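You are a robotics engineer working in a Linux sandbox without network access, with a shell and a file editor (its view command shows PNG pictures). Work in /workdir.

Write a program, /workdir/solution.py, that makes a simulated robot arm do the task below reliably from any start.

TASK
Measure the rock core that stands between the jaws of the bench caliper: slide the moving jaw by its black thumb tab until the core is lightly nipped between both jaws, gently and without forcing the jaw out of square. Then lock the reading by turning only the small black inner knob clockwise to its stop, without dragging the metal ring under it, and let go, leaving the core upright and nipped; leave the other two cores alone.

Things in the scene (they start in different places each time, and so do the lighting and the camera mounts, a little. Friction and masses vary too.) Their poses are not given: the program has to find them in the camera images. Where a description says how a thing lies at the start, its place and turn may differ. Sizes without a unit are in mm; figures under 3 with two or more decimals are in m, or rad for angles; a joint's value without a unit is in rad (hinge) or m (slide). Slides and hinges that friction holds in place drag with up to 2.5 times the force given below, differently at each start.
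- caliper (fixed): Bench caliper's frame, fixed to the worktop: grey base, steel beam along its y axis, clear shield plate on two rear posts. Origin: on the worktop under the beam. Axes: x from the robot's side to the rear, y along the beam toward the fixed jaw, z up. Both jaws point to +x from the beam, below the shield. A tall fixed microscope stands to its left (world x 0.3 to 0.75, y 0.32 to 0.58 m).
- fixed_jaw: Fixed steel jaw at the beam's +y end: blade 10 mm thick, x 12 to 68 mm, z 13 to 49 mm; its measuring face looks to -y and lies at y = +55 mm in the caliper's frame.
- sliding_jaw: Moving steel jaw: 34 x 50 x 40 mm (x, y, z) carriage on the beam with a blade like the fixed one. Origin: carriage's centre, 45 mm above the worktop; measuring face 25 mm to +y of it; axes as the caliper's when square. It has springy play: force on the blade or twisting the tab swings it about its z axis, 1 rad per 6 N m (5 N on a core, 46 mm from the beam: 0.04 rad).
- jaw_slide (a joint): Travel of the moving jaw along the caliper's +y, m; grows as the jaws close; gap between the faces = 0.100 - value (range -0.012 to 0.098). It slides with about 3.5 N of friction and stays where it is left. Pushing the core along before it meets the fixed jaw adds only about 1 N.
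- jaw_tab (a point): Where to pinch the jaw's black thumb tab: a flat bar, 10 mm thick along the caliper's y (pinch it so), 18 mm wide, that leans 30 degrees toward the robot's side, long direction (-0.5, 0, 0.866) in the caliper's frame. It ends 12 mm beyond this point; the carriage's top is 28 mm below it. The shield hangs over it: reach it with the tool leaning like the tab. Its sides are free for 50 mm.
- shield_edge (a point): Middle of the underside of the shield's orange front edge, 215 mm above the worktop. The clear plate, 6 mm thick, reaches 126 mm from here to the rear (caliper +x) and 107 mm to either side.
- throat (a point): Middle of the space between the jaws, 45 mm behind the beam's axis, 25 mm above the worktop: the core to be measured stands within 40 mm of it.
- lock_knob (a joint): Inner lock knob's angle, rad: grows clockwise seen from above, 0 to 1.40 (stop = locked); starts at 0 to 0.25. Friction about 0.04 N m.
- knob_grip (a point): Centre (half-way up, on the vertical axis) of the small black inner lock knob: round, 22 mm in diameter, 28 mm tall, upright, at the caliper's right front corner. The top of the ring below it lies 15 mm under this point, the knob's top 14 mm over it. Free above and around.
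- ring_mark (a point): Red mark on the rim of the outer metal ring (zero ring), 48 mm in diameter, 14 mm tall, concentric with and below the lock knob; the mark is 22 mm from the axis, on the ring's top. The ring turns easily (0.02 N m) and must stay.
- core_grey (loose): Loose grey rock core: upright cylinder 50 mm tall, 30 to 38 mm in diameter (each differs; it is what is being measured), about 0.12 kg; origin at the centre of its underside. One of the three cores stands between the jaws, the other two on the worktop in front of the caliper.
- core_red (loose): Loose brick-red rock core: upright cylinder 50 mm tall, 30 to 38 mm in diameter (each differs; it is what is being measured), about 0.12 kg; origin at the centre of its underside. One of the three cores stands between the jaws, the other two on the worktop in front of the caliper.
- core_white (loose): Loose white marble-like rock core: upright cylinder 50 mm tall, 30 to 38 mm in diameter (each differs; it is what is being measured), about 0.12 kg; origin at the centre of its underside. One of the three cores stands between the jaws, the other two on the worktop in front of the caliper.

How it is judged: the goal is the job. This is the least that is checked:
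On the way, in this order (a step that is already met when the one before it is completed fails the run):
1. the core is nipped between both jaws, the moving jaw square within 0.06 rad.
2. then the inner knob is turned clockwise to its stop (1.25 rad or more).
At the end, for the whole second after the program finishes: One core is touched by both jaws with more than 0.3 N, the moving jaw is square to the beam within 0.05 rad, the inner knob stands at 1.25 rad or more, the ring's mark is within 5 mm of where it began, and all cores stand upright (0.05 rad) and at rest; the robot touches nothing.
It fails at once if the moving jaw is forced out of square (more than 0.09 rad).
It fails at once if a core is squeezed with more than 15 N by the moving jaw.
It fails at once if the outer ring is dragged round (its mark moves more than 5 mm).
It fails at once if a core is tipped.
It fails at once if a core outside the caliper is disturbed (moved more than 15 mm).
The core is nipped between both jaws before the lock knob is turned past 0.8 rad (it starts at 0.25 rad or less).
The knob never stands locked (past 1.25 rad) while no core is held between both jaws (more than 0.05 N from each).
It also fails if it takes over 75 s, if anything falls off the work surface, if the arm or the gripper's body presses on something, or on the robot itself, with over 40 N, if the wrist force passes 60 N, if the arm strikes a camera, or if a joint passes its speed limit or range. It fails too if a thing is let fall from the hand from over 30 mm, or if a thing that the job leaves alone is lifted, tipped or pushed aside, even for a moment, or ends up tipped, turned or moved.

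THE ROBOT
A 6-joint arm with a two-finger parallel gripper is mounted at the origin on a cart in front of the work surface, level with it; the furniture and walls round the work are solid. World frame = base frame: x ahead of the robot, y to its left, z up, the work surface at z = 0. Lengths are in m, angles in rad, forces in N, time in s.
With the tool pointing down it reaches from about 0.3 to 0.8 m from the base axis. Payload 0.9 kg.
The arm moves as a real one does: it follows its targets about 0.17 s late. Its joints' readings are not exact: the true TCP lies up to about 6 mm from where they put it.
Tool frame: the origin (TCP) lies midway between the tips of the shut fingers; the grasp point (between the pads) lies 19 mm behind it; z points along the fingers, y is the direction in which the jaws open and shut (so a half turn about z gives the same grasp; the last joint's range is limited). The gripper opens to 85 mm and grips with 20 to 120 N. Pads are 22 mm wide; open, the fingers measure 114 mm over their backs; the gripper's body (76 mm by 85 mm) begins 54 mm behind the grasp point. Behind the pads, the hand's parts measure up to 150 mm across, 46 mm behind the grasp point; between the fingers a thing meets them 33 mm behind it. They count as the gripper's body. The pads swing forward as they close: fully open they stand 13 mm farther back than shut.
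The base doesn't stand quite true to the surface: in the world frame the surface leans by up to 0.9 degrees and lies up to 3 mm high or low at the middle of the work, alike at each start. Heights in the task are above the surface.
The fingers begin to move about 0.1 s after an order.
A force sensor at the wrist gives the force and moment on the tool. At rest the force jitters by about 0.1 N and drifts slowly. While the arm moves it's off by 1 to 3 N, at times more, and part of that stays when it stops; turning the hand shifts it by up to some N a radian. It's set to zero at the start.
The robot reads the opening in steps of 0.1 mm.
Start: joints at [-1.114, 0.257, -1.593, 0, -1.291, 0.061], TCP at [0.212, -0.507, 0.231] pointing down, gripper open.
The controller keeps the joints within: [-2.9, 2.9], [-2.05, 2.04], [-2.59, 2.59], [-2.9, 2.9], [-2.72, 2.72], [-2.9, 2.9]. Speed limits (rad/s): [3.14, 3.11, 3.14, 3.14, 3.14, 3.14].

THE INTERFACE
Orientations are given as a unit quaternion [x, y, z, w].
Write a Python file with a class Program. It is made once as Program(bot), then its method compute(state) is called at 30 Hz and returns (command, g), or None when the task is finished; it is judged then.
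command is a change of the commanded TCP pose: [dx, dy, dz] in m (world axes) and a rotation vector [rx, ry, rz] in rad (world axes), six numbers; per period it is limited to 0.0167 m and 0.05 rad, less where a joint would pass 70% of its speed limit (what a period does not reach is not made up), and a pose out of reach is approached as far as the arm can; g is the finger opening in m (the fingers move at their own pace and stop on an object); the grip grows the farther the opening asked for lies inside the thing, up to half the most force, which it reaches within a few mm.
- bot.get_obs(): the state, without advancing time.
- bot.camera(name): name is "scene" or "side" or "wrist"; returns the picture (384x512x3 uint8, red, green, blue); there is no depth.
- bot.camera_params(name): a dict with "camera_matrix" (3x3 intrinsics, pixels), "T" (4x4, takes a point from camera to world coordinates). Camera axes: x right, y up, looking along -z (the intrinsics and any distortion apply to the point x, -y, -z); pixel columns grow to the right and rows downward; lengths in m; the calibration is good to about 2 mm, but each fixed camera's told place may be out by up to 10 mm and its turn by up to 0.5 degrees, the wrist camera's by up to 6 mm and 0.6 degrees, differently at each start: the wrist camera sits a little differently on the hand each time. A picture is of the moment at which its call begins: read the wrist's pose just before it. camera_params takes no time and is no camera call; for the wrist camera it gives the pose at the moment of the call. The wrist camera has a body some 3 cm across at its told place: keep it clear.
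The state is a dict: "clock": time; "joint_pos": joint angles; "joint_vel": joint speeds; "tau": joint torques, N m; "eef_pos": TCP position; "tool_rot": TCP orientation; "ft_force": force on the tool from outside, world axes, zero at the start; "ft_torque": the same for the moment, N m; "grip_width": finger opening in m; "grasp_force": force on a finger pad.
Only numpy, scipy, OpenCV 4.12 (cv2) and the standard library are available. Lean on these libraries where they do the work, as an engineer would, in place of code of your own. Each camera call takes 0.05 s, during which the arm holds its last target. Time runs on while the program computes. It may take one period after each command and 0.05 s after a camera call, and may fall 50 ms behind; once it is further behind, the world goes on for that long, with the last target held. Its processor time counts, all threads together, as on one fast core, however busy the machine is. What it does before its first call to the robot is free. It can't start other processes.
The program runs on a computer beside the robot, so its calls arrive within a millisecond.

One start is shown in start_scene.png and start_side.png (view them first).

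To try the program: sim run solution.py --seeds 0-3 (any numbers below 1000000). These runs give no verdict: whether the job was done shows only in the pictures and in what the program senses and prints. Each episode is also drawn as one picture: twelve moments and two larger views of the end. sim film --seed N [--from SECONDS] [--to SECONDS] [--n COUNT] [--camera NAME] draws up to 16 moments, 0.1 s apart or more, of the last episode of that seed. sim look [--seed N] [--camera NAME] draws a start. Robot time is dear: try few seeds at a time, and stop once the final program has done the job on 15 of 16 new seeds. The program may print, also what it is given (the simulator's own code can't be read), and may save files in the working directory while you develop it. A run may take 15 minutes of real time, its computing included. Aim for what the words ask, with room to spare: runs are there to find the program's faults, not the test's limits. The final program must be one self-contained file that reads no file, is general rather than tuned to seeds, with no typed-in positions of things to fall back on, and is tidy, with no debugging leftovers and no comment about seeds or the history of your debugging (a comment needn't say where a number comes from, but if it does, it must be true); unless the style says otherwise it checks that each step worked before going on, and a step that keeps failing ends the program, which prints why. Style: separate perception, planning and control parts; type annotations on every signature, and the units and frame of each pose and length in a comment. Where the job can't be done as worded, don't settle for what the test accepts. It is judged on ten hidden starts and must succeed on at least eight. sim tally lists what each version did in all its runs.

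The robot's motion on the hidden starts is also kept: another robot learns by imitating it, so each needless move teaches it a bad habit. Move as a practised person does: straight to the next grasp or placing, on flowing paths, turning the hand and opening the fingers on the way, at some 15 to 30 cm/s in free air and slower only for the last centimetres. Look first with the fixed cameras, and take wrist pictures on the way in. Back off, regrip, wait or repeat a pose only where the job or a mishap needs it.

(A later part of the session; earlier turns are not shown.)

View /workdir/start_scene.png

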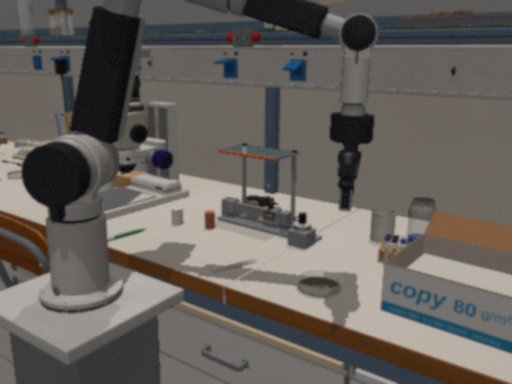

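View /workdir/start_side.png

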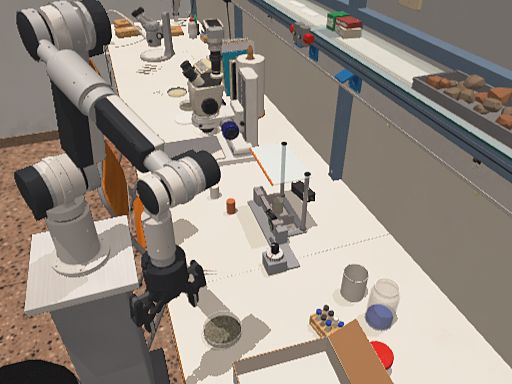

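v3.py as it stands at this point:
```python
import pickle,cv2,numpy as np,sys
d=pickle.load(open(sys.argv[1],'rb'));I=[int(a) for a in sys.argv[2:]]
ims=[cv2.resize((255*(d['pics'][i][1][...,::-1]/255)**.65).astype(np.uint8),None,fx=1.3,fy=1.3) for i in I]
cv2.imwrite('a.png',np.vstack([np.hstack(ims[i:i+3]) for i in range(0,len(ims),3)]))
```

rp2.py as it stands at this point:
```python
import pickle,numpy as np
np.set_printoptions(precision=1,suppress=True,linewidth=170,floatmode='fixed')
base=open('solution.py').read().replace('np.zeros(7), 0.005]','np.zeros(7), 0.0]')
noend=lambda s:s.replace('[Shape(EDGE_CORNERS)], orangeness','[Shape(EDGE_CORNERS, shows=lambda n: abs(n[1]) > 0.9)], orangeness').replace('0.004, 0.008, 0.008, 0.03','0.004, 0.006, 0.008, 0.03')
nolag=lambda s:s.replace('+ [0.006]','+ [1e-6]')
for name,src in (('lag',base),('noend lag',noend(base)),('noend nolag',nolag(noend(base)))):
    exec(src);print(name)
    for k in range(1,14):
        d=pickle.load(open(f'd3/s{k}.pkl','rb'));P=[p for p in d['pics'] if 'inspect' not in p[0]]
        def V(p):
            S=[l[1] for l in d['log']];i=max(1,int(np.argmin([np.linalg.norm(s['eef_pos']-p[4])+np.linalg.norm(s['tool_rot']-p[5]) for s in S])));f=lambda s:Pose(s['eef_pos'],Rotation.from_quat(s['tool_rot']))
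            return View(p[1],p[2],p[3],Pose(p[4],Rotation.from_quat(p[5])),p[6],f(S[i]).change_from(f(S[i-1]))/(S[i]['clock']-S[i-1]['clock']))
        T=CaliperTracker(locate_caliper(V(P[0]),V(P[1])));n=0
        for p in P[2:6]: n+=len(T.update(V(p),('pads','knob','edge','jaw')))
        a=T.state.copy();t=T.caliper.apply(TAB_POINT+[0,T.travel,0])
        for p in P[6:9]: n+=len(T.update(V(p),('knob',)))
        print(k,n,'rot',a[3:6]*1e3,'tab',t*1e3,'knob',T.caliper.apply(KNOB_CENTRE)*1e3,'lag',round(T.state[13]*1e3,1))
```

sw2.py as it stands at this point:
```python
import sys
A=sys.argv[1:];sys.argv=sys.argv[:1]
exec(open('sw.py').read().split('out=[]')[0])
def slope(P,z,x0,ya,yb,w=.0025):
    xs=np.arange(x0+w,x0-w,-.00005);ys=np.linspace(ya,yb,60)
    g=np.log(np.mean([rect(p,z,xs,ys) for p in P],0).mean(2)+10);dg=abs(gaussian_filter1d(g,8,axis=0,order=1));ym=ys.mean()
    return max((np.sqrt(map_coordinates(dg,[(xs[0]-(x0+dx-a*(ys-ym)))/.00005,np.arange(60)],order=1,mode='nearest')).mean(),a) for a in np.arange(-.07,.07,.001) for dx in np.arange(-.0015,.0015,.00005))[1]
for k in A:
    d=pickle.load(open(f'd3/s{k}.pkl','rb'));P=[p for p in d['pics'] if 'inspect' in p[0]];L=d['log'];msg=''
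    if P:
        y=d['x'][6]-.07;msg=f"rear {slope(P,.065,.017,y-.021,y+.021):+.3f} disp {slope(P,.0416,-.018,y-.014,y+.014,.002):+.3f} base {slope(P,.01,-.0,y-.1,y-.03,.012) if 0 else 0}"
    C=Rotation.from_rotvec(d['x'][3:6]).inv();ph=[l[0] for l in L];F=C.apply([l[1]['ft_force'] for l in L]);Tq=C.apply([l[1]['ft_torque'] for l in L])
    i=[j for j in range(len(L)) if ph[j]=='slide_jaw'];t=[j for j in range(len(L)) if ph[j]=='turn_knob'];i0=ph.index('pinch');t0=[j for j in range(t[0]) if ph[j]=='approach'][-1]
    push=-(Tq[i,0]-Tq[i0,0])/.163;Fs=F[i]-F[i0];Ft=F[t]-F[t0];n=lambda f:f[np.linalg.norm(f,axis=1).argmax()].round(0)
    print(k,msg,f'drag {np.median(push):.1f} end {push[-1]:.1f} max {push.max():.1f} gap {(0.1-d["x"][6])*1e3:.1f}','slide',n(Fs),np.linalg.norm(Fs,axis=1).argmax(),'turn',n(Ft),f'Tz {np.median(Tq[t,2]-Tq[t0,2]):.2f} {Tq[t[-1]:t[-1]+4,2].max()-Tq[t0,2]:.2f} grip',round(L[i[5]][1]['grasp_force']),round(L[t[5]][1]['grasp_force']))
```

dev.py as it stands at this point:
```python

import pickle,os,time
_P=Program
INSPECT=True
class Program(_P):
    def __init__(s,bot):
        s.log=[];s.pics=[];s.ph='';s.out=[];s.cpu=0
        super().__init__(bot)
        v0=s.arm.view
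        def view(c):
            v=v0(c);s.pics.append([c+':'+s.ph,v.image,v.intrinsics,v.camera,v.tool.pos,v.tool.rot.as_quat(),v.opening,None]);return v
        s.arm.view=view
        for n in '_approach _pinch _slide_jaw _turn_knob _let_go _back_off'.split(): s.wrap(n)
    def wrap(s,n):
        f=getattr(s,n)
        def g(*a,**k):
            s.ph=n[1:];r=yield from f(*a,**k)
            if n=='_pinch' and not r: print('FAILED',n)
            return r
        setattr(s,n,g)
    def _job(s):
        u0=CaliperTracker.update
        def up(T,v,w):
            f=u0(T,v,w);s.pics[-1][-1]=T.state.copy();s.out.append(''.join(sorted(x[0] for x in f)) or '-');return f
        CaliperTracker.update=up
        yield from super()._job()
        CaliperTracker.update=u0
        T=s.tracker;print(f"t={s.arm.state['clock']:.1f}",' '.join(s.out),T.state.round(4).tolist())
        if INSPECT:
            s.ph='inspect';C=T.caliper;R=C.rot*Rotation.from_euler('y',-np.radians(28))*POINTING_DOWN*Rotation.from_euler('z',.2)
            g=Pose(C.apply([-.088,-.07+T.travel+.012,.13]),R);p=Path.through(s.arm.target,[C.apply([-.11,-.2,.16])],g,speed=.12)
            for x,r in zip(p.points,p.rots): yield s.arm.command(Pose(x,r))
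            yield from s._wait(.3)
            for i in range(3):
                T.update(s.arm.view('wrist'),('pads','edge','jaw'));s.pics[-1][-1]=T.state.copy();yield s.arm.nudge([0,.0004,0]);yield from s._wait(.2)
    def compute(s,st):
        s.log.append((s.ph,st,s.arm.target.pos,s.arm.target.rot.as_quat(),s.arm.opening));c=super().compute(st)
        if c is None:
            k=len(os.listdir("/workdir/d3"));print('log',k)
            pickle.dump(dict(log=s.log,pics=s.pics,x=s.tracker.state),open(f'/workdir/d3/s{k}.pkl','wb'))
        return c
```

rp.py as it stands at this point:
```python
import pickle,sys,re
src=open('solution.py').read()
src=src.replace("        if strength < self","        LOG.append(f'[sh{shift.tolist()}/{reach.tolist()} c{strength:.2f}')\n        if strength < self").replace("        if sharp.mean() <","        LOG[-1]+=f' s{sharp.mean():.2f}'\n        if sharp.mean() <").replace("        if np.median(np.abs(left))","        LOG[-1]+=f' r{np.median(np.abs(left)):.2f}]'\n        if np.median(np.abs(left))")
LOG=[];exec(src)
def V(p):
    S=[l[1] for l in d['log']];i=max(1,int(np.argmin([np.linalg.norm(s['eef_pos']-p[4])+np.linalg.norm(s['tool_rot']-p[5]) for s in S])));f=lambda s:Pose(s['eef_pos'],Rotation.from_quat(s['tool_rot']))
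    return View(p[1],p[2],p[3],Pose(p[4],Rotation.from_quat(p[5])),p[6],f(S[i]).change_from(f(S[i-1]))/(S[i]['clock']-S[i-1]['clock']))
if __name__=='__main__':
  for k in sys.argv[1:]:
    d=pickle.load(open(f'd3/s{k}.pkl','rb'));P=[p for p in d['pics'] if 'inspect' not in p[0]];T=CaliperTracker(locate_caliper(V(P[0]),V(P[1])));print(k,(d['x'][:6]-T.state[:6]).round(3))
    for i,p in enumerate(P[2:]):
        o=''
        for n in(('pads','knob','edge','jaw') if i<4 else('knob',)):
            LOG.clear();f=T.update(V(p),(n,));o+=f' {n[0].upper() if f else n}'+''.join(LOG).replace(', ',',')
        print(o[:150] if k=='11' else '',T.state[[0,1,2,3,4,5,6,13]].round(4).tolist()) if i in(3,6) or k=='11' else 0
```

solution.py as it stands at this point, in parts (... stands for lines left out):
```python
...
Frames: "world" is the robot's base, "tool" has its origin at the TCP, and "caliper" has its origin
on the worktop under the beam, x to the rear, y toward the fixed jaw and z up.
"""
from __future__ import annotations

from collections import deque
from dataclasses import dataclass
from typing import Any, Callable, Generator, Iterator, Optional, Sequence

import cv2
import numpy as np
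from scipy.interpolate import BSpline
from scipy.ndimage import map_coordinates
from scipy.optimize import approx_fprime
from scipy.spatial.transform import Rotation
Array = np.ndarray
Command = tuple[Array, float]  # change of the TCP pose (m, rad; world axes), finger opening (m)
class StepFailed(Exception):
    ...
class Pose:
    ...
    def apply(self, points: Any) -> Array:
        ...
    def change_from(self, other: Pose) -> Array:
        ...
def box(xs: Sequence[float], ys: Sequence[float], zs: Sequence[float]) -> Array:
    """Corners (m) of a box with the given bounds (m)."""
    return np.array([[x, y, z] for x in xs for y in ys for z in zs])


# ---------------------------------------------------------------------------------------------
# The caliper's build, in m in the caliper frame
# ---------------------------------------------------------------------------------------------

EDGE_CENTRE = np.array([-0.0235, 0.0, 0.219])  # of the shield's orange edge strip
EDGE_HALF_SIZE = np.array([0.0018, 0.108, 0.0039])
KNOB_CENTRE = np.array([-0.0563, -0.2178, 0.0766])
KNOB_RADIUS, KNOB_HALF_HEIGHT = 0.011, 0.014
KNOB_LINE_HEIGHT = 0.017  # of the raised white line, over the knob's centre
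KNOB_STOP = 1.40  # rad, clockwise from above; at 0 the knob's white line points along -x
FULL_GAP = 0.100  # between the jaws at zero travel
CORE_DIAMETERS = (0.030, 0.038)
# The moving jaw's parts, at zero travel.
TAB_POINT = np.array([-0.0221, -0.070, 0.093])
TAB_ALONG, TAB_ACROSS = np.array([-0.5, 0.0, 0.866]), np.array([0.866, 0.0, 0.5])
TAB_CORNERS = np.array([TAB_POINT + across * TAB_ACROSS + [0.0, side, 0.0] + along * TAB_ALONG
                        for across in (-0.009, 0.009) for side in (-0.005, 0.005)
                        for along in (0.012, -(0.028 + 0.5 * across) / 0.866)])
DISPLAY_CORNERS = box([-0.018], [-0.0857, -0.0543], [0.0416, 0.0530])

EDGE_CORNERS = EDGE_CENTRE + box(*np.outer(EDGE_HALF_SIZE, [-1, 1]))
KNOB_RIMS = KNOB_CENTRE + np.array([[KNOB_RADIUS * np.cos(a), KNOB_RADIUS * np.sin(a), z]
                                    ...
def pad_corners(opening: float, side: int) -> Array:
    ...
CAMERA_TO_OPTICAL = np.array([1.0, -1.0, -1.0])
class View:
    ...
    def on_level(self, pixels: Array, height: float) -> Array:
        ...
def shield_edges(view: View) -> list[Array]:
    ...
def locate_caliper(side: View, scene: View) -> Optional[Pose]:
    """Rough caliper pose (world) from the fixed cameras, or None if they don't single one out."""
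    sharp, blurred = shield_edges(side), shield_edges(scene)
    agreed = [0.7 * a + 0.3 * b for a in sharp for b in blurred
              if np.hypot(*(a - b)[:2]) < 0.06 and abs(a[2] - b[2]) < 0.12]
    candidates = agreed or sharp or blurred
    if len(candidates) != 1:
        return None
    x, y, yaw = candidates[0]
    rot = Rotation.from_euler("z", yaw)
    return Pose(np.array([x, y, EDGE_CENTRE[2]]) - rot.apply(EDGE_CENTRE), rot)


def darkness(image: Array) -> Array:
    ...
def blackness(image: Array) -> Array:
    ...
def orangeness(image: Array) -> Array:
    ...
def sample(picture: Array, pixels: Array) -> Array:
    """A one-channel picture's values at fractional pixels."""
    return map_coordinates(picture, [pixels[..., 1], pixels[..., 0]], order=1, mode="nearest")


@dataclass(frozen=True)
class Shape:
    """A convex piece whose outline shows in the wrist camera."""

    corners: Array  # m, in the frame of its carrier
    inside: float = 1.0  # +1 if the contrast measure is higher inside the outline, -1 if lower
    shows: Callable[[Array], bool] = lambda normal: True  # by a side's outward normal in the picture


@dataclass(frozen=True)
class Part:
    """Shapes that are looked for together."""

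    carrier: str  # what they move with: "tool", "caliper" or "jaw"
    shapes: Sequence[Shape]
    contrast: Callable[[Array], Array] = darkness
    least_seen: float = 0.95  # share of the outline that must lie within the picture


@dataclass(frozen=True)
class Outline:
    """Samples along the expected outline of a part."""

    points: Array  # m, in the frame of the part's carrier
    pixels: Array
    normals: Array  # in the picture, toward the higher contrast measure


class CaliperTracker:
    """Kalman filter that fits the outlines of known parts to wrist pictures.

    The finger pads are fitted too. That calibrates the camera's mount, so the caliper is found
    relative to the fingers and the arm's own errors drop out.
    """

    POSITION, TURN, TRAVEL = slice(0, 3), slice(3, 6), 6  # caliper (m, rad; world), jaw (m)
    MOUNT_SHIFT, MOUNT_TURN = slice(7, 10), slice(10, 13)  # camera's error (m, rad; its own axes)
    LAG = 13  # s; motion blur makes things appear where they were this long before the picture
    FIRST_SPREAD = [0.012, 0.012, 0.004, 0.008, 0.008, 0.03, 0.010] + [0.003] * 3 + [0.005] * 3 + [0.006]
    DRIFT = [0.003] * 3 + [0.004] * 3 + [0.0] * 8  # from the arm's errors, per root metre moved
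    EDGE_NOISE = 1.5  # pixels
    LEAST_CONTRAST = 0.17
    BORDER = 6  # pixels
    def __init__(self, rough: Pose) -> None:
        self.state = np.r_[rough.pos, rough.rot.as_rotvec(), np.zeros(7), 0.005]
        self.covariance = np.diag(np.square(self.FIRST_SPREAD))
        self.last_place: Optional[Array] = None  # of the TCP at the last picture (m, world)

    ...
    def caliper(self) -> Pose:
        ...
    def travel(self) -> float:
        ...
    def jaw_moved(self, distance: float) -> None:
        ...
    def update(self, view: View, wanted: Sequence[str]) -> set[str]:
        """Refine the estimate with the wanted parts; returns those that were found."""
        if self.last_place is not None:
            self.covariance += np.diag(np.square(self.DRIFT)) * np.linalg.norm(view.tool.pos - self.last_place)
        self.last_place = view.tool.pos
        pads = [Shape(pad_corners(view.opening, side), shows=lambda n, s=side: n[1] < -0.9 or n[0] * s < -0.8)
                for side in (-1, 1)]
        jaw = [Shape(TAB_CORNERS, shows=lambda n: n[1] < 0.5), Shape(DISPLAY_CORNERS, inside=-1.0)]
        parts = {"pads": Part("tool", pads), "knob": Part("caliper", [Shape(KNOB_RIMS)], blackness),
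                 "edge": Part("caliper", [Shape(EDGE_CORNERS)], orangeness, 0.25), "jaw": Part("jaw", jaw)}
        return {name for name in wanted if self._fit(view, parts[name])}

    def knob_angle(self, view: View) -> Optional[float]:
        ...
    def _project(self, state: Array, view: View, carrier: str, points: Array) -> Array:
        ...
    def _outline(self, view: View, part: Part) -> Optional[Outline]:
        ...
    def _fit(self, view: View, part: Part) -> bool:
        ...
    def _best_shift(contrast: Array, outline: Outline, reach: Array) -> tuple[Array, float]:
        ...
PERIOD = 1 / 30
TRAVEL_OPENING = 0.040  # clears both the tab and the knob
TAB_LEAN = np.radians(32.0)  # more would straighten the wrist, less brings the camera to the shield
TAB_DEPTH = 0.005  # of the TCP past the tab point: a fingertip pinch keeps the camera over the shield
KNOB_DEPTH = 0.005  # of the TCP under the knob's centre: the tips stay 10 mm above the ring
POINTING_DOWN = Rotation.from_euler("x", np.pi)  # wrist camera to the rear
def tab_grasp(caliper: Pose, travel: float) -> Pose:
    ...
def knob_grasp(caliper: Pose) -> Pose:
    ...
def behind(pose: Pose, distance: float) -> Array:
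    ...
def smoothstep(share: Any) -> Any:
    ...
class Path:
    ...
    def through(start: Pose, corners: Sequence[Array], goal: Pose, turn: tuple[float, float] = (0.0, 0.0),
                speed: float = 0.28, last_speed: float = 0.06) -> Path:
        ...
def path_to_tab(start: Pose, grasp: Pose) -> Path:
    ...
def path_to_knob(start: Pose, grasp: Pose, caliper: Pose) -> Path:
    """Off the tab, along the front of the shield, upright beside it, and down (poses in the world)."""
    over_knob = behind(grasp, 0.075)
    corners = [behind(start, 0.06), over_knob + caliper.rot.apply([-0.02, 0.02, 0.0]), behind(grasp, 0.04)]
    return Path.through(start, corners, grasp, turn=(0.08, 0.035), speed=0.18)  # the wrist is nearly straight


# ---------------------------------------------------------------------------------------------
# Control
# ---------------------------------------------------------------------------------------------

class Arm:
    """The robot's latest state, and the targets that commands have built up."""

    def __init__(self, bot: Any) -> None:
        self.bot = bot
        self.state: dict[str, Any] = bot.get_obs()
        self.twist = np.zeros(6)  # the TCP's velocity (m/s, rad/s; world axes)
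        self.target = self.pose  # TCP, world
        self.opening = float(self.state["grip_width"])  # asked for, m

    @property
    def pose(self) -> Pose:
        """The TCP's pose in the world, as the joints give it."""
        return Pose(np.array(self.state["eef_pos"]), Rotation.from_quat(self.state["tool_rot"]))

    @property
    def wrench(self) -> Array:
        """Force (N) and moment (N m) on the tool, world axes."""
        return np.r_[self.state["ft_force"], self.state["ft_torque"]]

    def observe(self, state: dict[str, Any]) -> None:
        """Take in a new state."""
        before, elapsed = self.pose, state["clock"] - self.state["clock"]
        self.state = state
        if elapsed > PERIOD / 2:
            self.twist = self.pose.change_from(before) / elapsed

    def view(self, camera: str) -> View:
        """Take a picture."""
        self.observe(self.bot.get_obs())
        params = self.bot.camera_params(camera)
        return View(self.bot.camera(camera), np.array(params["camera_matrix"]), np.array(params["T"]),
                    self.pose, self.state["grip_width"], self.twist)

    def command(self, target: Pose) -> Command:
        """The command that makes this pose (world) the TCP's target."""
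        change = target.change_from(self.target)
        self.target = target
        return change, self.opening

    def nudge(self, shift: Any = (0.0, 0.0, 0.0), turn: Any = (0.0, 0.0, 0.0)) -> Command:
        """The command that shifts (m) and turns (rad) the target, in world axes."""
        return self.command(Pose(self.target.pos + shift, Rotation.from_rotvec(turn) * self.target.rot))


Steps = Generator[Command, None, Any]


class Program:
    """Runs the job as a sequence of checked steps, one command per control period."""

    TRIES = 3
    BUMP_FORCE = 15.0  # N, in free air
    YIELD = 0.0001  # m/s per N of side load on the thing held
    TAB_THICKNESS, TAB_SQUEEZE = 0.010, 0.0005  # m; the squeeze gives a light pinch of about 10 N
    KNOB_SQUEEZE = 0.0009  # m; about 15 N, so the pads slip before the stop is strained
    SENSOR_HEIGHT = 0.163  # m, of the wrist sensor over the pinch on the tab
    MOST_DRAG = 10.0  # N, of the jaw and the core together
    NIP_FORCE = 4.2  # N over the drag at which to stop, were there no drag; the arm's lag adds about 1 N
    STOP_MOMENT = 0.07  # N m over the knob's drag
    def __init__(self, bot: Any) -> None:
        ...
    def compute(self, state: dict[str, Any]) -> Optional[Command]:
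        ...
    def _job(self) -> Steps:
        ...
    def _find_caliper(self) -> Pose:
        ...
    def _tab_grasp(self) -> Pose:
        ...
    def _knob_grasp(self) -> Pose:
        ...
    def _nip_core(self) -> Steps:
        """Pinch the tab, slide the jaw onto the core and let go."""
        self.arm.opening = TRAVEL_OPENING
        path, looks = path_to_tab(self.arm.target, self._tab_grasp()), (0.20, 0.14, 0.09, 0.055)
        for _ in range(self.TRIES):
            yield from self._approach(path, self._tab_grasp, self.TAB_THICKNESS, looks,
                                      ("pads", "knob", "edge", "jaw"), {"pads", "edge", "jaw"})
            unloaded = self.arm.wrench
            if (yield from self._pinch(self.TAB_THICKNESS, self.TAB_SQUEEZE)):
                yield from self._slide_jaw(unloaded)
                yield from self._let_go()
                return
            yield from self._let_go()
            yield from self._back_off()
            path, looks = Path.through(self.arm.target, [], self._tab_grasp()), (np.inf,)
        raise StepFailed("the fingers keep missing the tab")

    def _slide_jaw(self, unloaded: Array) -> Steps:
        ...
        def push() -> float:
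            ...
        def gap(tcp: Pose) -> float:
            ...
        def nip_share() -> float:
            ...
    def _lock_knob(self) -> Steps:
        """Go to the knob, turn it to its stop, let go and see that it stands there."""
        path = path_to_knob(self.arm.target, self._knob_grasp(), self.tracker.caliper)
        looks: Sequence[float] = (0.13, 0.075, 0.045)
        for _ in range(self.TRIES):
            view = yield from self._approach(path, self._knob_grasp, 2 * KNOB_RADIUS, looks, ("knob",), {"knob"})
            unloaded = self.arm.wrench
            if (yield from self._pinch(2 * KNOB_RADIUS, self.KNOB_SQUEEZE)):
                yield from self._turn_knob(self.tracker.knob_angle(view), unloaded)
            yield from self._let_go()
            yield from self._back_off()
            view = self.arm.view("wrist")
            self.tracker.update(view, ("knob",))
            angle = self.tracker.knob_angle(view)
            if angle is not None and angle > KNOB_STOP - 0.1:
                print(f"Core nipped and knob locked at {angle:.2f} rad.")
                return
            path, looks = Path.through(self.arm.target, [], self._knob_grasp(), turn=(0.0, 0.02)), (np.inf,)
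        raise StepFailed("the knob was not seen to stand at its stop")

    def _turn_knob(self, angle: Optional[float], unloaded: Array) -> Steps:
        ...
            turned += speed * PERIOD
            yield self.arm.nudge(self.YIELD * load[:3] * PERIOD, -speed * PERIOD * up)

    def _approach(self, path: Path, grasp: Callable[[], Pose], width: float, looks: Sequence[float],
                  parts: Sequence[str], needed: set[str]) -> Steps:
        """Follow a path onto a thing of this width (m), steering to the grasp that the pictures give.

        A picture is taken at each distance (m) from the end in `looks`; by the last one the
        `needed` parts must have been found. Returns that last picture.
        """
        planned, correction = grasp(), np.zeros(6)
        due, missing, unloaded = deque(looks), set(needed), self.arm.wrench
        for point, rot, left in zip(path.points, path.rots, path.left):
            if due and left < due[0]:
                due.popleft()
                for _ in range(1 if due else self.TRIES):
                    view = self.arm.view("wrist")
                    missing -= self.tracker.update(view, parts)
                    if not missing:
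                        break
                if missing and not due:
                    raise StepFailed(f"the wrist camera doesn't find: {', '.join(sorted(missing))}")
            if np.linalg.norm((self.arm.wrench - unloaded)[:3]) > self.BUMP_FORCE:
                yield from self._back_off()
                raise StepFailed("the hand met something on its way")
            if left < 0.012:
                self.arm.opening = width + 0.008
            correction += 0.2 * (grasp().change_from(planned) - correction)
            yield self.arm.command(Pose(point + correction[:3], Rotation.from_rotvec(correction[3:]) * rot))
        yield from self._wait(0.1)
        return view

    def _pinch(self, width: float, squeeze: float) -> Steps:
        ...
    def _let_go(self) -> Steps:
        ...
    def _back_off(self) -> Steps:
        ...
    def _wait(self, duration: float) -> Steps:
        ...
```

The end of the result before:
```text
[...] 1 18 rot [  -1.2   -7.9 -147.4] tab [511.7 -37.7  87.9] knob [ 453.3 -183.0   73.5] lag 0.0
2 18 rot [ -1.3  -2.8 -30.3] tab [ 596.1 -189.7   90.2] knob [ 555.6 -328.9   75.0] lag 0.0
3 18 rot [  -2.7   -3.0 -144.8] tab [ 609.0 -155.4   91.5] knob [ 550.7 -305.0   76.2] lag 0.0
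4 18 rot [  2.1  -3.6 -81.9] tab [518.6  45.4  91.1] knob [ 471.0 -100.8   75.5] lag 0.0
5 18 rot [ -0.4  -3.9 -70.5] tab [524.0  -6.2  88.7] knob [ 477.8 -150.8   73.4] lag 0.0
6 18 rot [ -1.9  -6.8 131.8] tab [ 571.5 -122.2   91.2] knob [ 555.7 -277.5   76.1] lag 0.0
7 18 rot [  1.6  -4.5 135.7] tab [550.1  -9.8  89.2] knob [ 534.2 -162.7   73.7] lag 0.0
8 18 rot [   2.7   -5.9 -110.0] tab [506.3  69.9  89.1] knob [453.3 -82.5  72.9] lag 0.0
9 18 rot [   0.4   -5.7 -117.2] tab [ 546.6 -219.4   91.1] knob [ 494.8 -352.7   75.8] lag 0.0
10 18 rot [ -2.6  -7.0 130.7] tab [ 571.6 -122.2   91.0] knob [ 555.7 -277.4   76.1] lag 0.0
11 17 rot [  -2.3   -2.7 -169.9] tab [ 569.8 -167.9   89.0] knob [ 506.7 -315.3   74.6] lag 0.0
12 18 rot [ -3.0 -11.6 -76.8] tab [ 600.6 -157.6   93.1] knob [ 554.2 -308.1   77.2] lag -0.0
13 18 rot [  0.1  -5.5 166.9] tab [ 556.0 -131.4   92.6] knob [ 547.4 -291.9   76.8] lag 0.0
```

```bash
cd /workdir; python3 - <<'E'
s=open('p1.py').read()
s=s.replace('np.zeros(7), 0.005]','np.zeros(7), 0.002]').replace('+ [0.006]','+ [0.004]').replace('0.004, 0.008, 0.008, 0.03','0.004, 0.006, 0.008, 0.03')
a=s.index('        parts = {"pads"');b=s.index('        return {name for')
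s=s[:a]+'''        edge = [Shape(EDGE_CORNERS, shows=lambda n: abs(n[1]) > 0.9)]  # its end smears as the hand moves
        parts = {"pads": Part("tool", pads), "knob": Part("caliper", [Shape(KNOB_RIMS)], blackness),
                 "edge": Part("caliper", edge, orangeness, 0.25), "jaw": Part("jaw", jaw)}
'''+s[b:]
a=s.index('    agreed = [');b=s.index('    if len(candidates)')
s=s[:a]+'''    pairs = [(np.linalg.norm((a - b) / [0.06, 0.06, 0.12]), 0.7 * a + 0.3 * b) for a in sharp for b in blurred]
    mismatch, blend = min(pairs, key=lambda pair: pair[0], default=(np.inf, None))
    candidates = [blend] if mismatch < 1.2 else sharp or blurred
'''+s[b:]
s=s.replace(', Iterator,',',')
open('p1.py','w').write(s)
s=open('p3.py').read()
s=s.replace('''self.TAB_THICKNESS, looks,
                                      ("pads", "knob", "edge", "jaw"), {"pads", "edge", "jaw"})''','''TAB_THICKNESS, looks, ("pads", "knob", "edge", "jaw"))''').replace('("knob",), {"knob"})','("knob",))')
s=s.replace('parts: Sequence[str], needed: set[str])','parts: Sequence[str])').replace('set(needed)','set(parts)').replace('''by the last one the
        `needed` parts must''','''by the last one all the
        `parts` must''').replace('(0.13, 0.075, 0.045)','(0.12, 0.065, 0.035)')
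s=s.replace('self.TAB_THICKNESS','TAB_THICKNESS').replace('TAB_THICKNESS, TAB_SQUEEZE = 0.010, 0.0005  # m; the squeeze gives a light pinch of about 10 N','TAB_SQUEEZE = 0.0005  # m; a light pinch of about 12 N')
open('p3.py','w').write(s)
s=open('p1.py').read()
s=s.replace("# The moving jaw's parts","TAB_THICKNESS = 0.010\n# The moving jaw's parts").replace('for side in (-0.005, 0.005)','for side in (-TAB_THICKNESS / 2, TAB_THICKNESS / 2)')
open('p1.py','w').write(s)
E
cat p1.py p2.py p3.py > solution.py
cat > dev2.py <<'E'

INSPECT=False
_Q=Program
class Program(_Q):
    def _pinch(s,w,q):
        yield from s._wait(.3);s.ph='X_pinch';v=s.arm.view('wrist');s.pics[-1][-1]=s.tracker.state.copy()
        if w>.015:
            T=CaliperTracker(s.tracker.caliper);T.state=s.tracker.state.copy();T.covariance=s.tracker.covariance+np.diag([.004**2]*3+[0]*11)
            f=T._fit(v,Part('caliper',[Shape(KNOB_RIMS)],blackness));print('knob in tool frame, mm',f,(v.tool.rot.inv().apply(T.caliper.apply(KNOB_CENTRE)-v.tool.pos)*1e3).round(1))
        return (yield from super()._pinch(w,q))
E
cat solution.py dev.py dev2.py > exp.py; sim run exp.py --seeds 11-11 | grep -v drawn;  sim run exp.py --seeds 15-16 | grep -v drawn; python3 sw2.py 15 16 17
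cat > ring.py <<'E'
import sys
A=sys.argv[1:];sys.argv=sys.argv[:1]
exec(open('sw.py').read().split('out=[]')[0])
for k in A:
    d=pickle.load(open(f'd3/s{k}.pkl','rb'));o=[]
    for p in [p for p in d['pics'] if p[7] is not None and ('approach' in p[0] or 'back' in p[0])][3:]:
        g=np.arange(-.026,.026,.0002);im=rect(p,KNOB_CENTRE[2]-.0145,KNOB_CENTRE[0]+g,KNOB_CENTRE[1]+g);r=(im[...,0]-im[...,1])/(im[...,0]+im[...,1]+20);X,Y=np.meshgrid(g,g,indexing='ij');w=np.maximum(r-.15,0)*(np.hypot(X,Y)>.016)*(np.hypot(X,Y)<.024)
        o.append(round(float(np.arctan2((w*Y).sum(),-(w*X).sum())*22),1) if w.sum()>5 else None)
    print(k,'ring mark along rim, mm',o)
E
python3 ring.py $(seq 1 17); python3 - <<'E'
import pickle,cv2,numpy as np
R=[]
for j in (0,1):
    R.append(np.hstack([cv2.resize((255*([p for p in pickle.load(open(f'/workdir/d3/s{k}.pkl','rb'))['pics'] if 'X_' in p[0]][j][1][...,::-1]/255)**.6).astype(np.uint8),None,fx=1.2,fy=1.2) for k in(15,16,17)]))
cv2.imwrite('/workdir/a.png',np.vstack(R))
E
```

View /workdir/a.png

```text
seed 11: ran (16.47 s)
  peaks (forces smoothed over 0.04 s; joint_speed as a share of its limit): {'wrist_N': 26.29, 'joint_speed': 0.37}
  printed:
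    knob in tool frame, mm True [-3.  -1.8 -3.1]
    Core nipped and knob locked at 1.39 rad.
    t=15.1 jkp ejkp ejkp ejkp k k k k [0.6001, -0.1086, -0.001, -0.0024, -0.0048, -0.1699, 0.073, -0.0011, 0.0038, 0.003, 0.0035, 0.0062, 0.0018, 0.0035]
    log 15
1 run
seed 15: ran (17.57 s)
  peaks (forces smoothed over 0.04 s; joint_speed as a share of its limit): {'wrist_N': 9.46, 'joint_speed': 0.48}
  printed:
    knob in tool frame, mm True [-1.7 -0.8 -3.8]
    Core nipped and knob locked at 1.39 rad.
    t=16.2 jp jkp ejp ejkp k k k k [0.545, 0.0791, -0.0004, 0.0041, -0.0031, -0.1604, 0.073, 0.0048, 0.0004, -0.0022, 0.0038, -0.0021, 0.0007, 0.0103]
    log 17
seed 16: ran (15.5 s)
  peaks (forces smoothed over 0.04 s; joint_speed as a share of its limit): {'wrist_N': 26.55, 'joint_speed': 0.36}
  printed:
    knob in tool frame, mm True [-1.4 -0.7 -3.8]
    Core nipped and knob locked at 1.40 rad.
    t=14.2 jkp ejkp ejkp ejkp k k k k [0.5783, -0.0124, -0.0005, -0.0003, -0.0045, -0.0403, 0.0654, 0.0012, 0.0042, -0.001, 0.003, 0.0043, 0.0026, 0.0001]
    log 16
2 run
15  drag 10.5 end 13.3 max 13.3 gap 27.0 slide [-18.  -8.  20.] 21 turn [-2. 16. 19.] Tz 0.05 0.30 grip 13 16
16  drag 9.4 end 12.6 max 12.6 gap 34.6 slide [-18.  -7.  19.] 21 turn [-1. 11. 10.] Tz 0.09 0.31 grip 12 15
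17  drag 6.7 end 10.4 max 10.4 gap 27.0 slide [ 1. -9.  2.] 169 turn [-3. -3. 10.] Tz 0.09 0.34 grip 13 16
1 ring mark along rim, mm [-17.0, -17.2, -16.1, -15.4, -14.8]
2 ring mark along rim, mm [-4.9, -4.4, -4.1, -3.6, -2.8]
3 ring mark along rim, mm [4.7, 4.9, 5.1, 5.4, 6.2]
4 ring mark along rim, mm [-16.4, -15.9, -15.2, -14.7, -14.2]
5 ring mark along rim, mm [-24.0, -23.7, -22.9, -22.5, -22.6]
6 ring mark along rim, mm [12.0, 11.7, 12.1, 12.5, 12.9]
7 ring mark along rim, mm [6.3, 5.9, 6.6, 7.1, 8.5]
8 ring mark along rim, mm [-17.2, -17.1, -16.5, -16.1, -16.0]
9 ring mark along rim, mm [-15.4, -14.9, -14.3, -13.9, -14.0]
10 ring mark along rim, mm [12.2, 11.9, 12.3, 12.6, 12.8]
11 ring mark along rim, mm [26.1, 24.9, 24.6, 25.4, None]
12 ring mark along rim, mm [-14.4, -13.9, -13.5, -13.0, -12.8]
13 ring mark along rim, mm [-2.8, -2.5, -2.3, -2.0, -1.8]
14 ring mark along rim, mm [13.3, 11.5, 11.6, 12.0, 12.7]
15 ring mark along rim, mm [25.4, 23.8, 24.4, 25.0, None]
16 ring mark along rim, mm [-12.7, -12.1, -11.7, -11.3, -11.4]
17 ring mark along rim, mm [-8.6, -12.0, -10.6, -9.9, -8.3]
```

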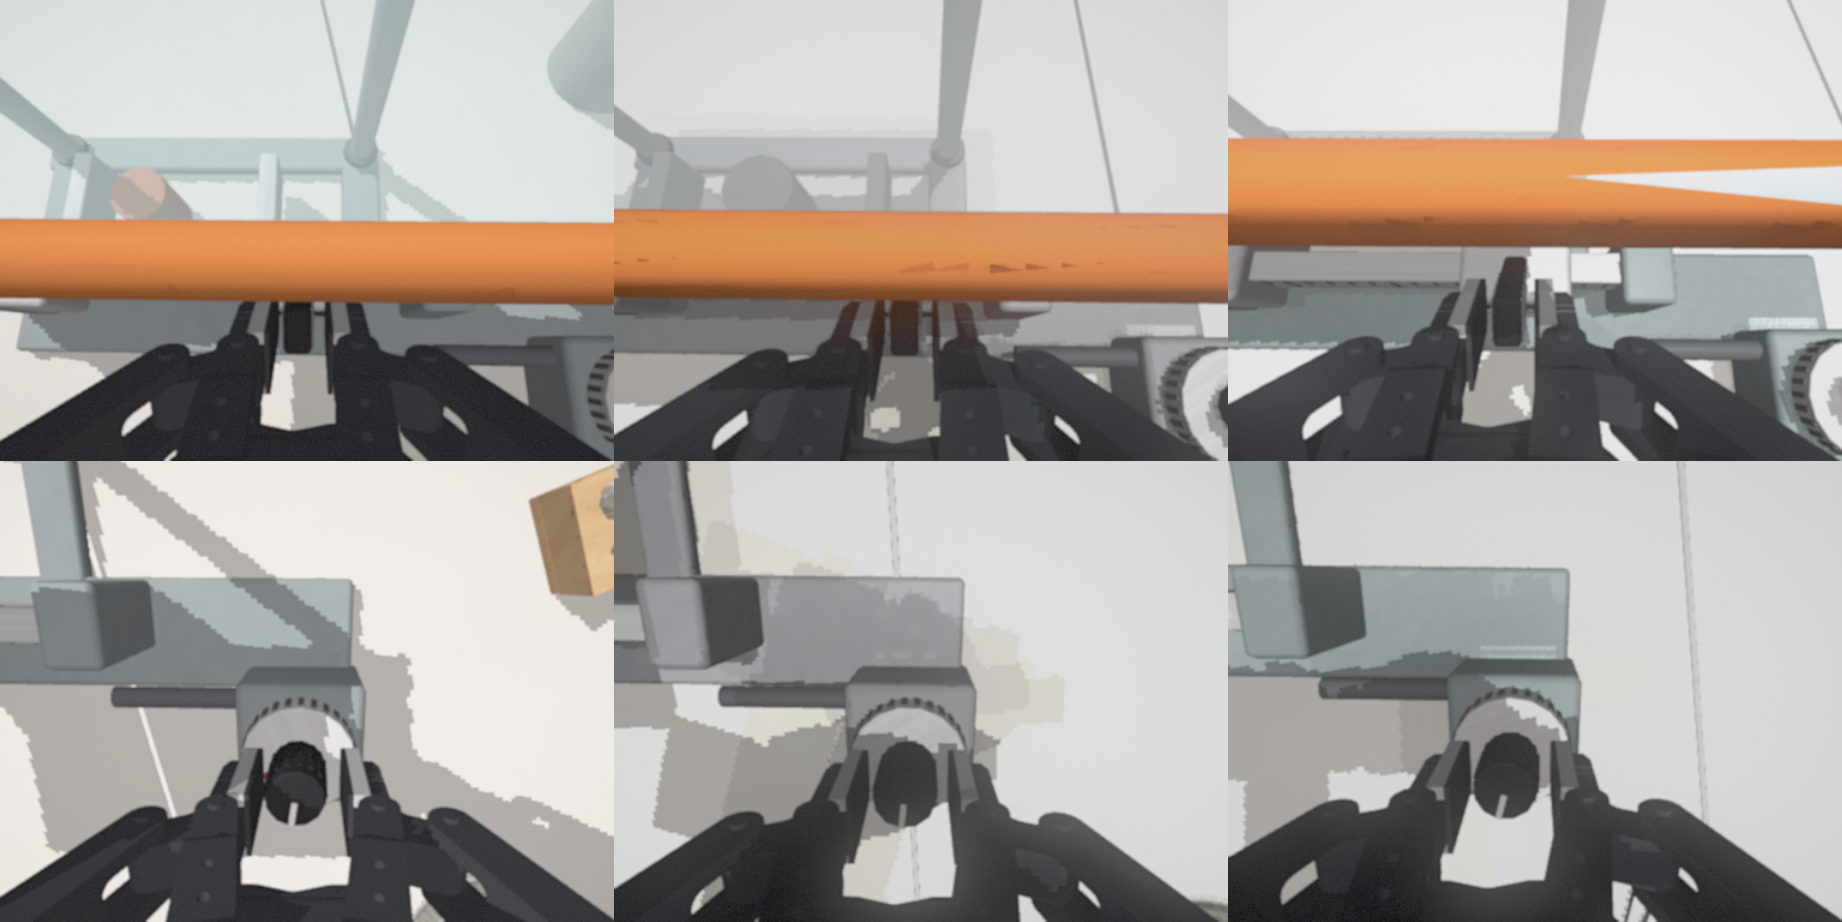

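```bash
cd /workdir; sed -i "s/if k=='11' else ''/if 1 else ''/; s/if i in(3,6) or k=='11' else 0/if 1 else 0/; s/o\[:150\]/o/; s/if 'inspect' not in p\[0\]\]/if 'inspect' not in p[0] and 'X_' not in p[0]]/" rp.py; python3 rp.py 17 15; python3 v3.py d3/s17.pkl 2 3 4 5 8 9
```

View /workdir/a.png

```text
17 [ 0.006  0.015 -0.     0.004 -0.003  0.024]
 P[sh[-12,3]/[24,25] c0.58 s0.95 r0.48] knob[sh[-19,-5]/[45,45] c0.49 s0.82 r1.38] edge J[sh[-21,0]/[45,43] c0.26 s0.95 r0.72] [0.5455, 0.0755, -0.0026, 0.0008, -0.0022, -0.1688, 0.0083, 0.0027]
 P[sh[0,0]/[4,4] c0.65 s0.91 r0.53] K[sh[-8,-3]/[30,14] c0.48 s0.90 r1.01] edge J[sh[0,-1]/[4,4] c0.19 s0.67 r0.44] [0.5477, 0.0814, -0.0052, 0.0013, -0.0035, -0.1581, 0.0044, 0.0035]
 P[sh[0,0]/[4,4] c0.71 s0.93 r0.46] knob[sh[3,0]/[5,4] c0.56 s0.91 r1.46] E[sh[-13,-3]/[18,12] c0.48 s1.00 r0.25] J[sh[4,0]/[4,4] c0.18 s0.60 r0.51] [0.5473, 0.0799, -0.0028, 0.0026, -0.0013, -0.1601, 0.0027, 0.0061]
 P[sh[0,-2]/[4,4] c0.68 s0.92 r0.53] K[sh[4,0]/[6,4] c0.73 s0.88 r0.77] E[sh[3,0]/[19,5] c0.50 s1.00 r0.18] J[sh[3,0]/[4,4] c0.31 s0.91 r0.47] [0.5463, 0.0771, -0.0022, 0.0041, -0.0008, -0.1607, 0.0023, 0.0127]
 K[sh[-2,1]/[6,5] c0.65 s0.89 r0.48] [0.5457, 0.079, -0.0015, 0.0044, -0.0022, -0.1605, 0.0014, 0.0107]
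 K[sh[1,1]/[4,4] c0.60 s0.87 r0.74] [0.5457, 0.0791, -0.0014, 0.0041, -0.0024, -0.1605, 0.0013, 0.0107]
 K[sh[1,2]/[4,4] c0.55 s0.91 r0.75] [0.545, 0.0789, -0.0009, 0.004, -0.0025, -0.1608, 0.0013, 0.0099]
 K[sh[0,1]/[4,4] c0.68 s0.97 r0.60] [0.545, 0.0791, -0.0004, 0.0041, -0.0031, -0.1604, 0.0011, 0.0103]
15 [ 0.014  0.004 -0.001 -0.002 -0.005 -0.   ]
 P[sh[5,10]/[24,25] c0.75 s0.96 r0.41] K[sh[-11,-11]/[45,45] c0.47 s0.63 r0.51] edge J[sh[-6,0]/[33,17] c0.32 s0.85 r0.44] [0.6001, -0.1094, -0.001, 0.0015, -0.0012, -0.1723, 0.0049, 0.0022]
 P[sh[0,0]/[4,4] c0.73 s0.97 r0.55] K[sh[-1,-2]/[5,4] c0.36 s0.78 r0.59] E[sh[-7,0]/[14,9] c0.37 s0.56 r0.90] J[sh[-2,0]/[4,4] c0.24 s0.69 r0.81] [0.6014, -0.11, -0.0015, 0.0015, 0.0008, -0.174, 0.0059, 0.0024]
 P[sh[0,1]/[4,4] c0.77 s0.96 r0.42] K[sh[1,-1]/[5,4] c0.56 s0.94 r1.07] E[sh[1,4]/[14,5] c0.58 s1.00 r0.73] J[sh[-2,0]/[4,4] c0.25 s0.67 r0.94] [0.6016, -0.1096, -0.002, -0.0003, -0.0029, -0.1691, 0.0069, 0.0]
 P[sh[0,1]/[4,4] c0.74 s0.88 r0.44] K[sh[1,-1]/[4,4] c0.69 s0.98 r0.67] E[sh[10,2]/[16,4] c0.63 s1.00 r0.56] J[sh[0,0]/[4,4] c0.39 s0.75 r0.34] [0.6021, -0.1106, -0.0036, -0.0002, -0.0037, -0.1682, 0.008, -0.0007]
 K[sh[3,4]/[5,4] c0.61 s0.92 r0.29] [0.6004, -0.1103, -0.0029, -0.001, -0.0034, -0.1702, 0.0078, 0.0019]
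 K[sh[1,2]/[4,4] c0.60 s1.00 r0.83] [0.5998, -0.1103, -0.0028, -0.0017, -0.0033, -0.171, 0.0077, 0.0019]
 K[sh[-2,1]/[4,4] c0.66 s0.97 r0.58] [0.5999, -0.1093, -0.0026, -0.002, -0.0032, -0.171, 0.0076, 0.0024]
 K[sh[0,3]/[4,4] c0.70 s0.97 r0.85] [0.6001, -0.1086, -0.001, -0.0024, -0.0048, -0.1699, 0.0072, 0.0035]
```

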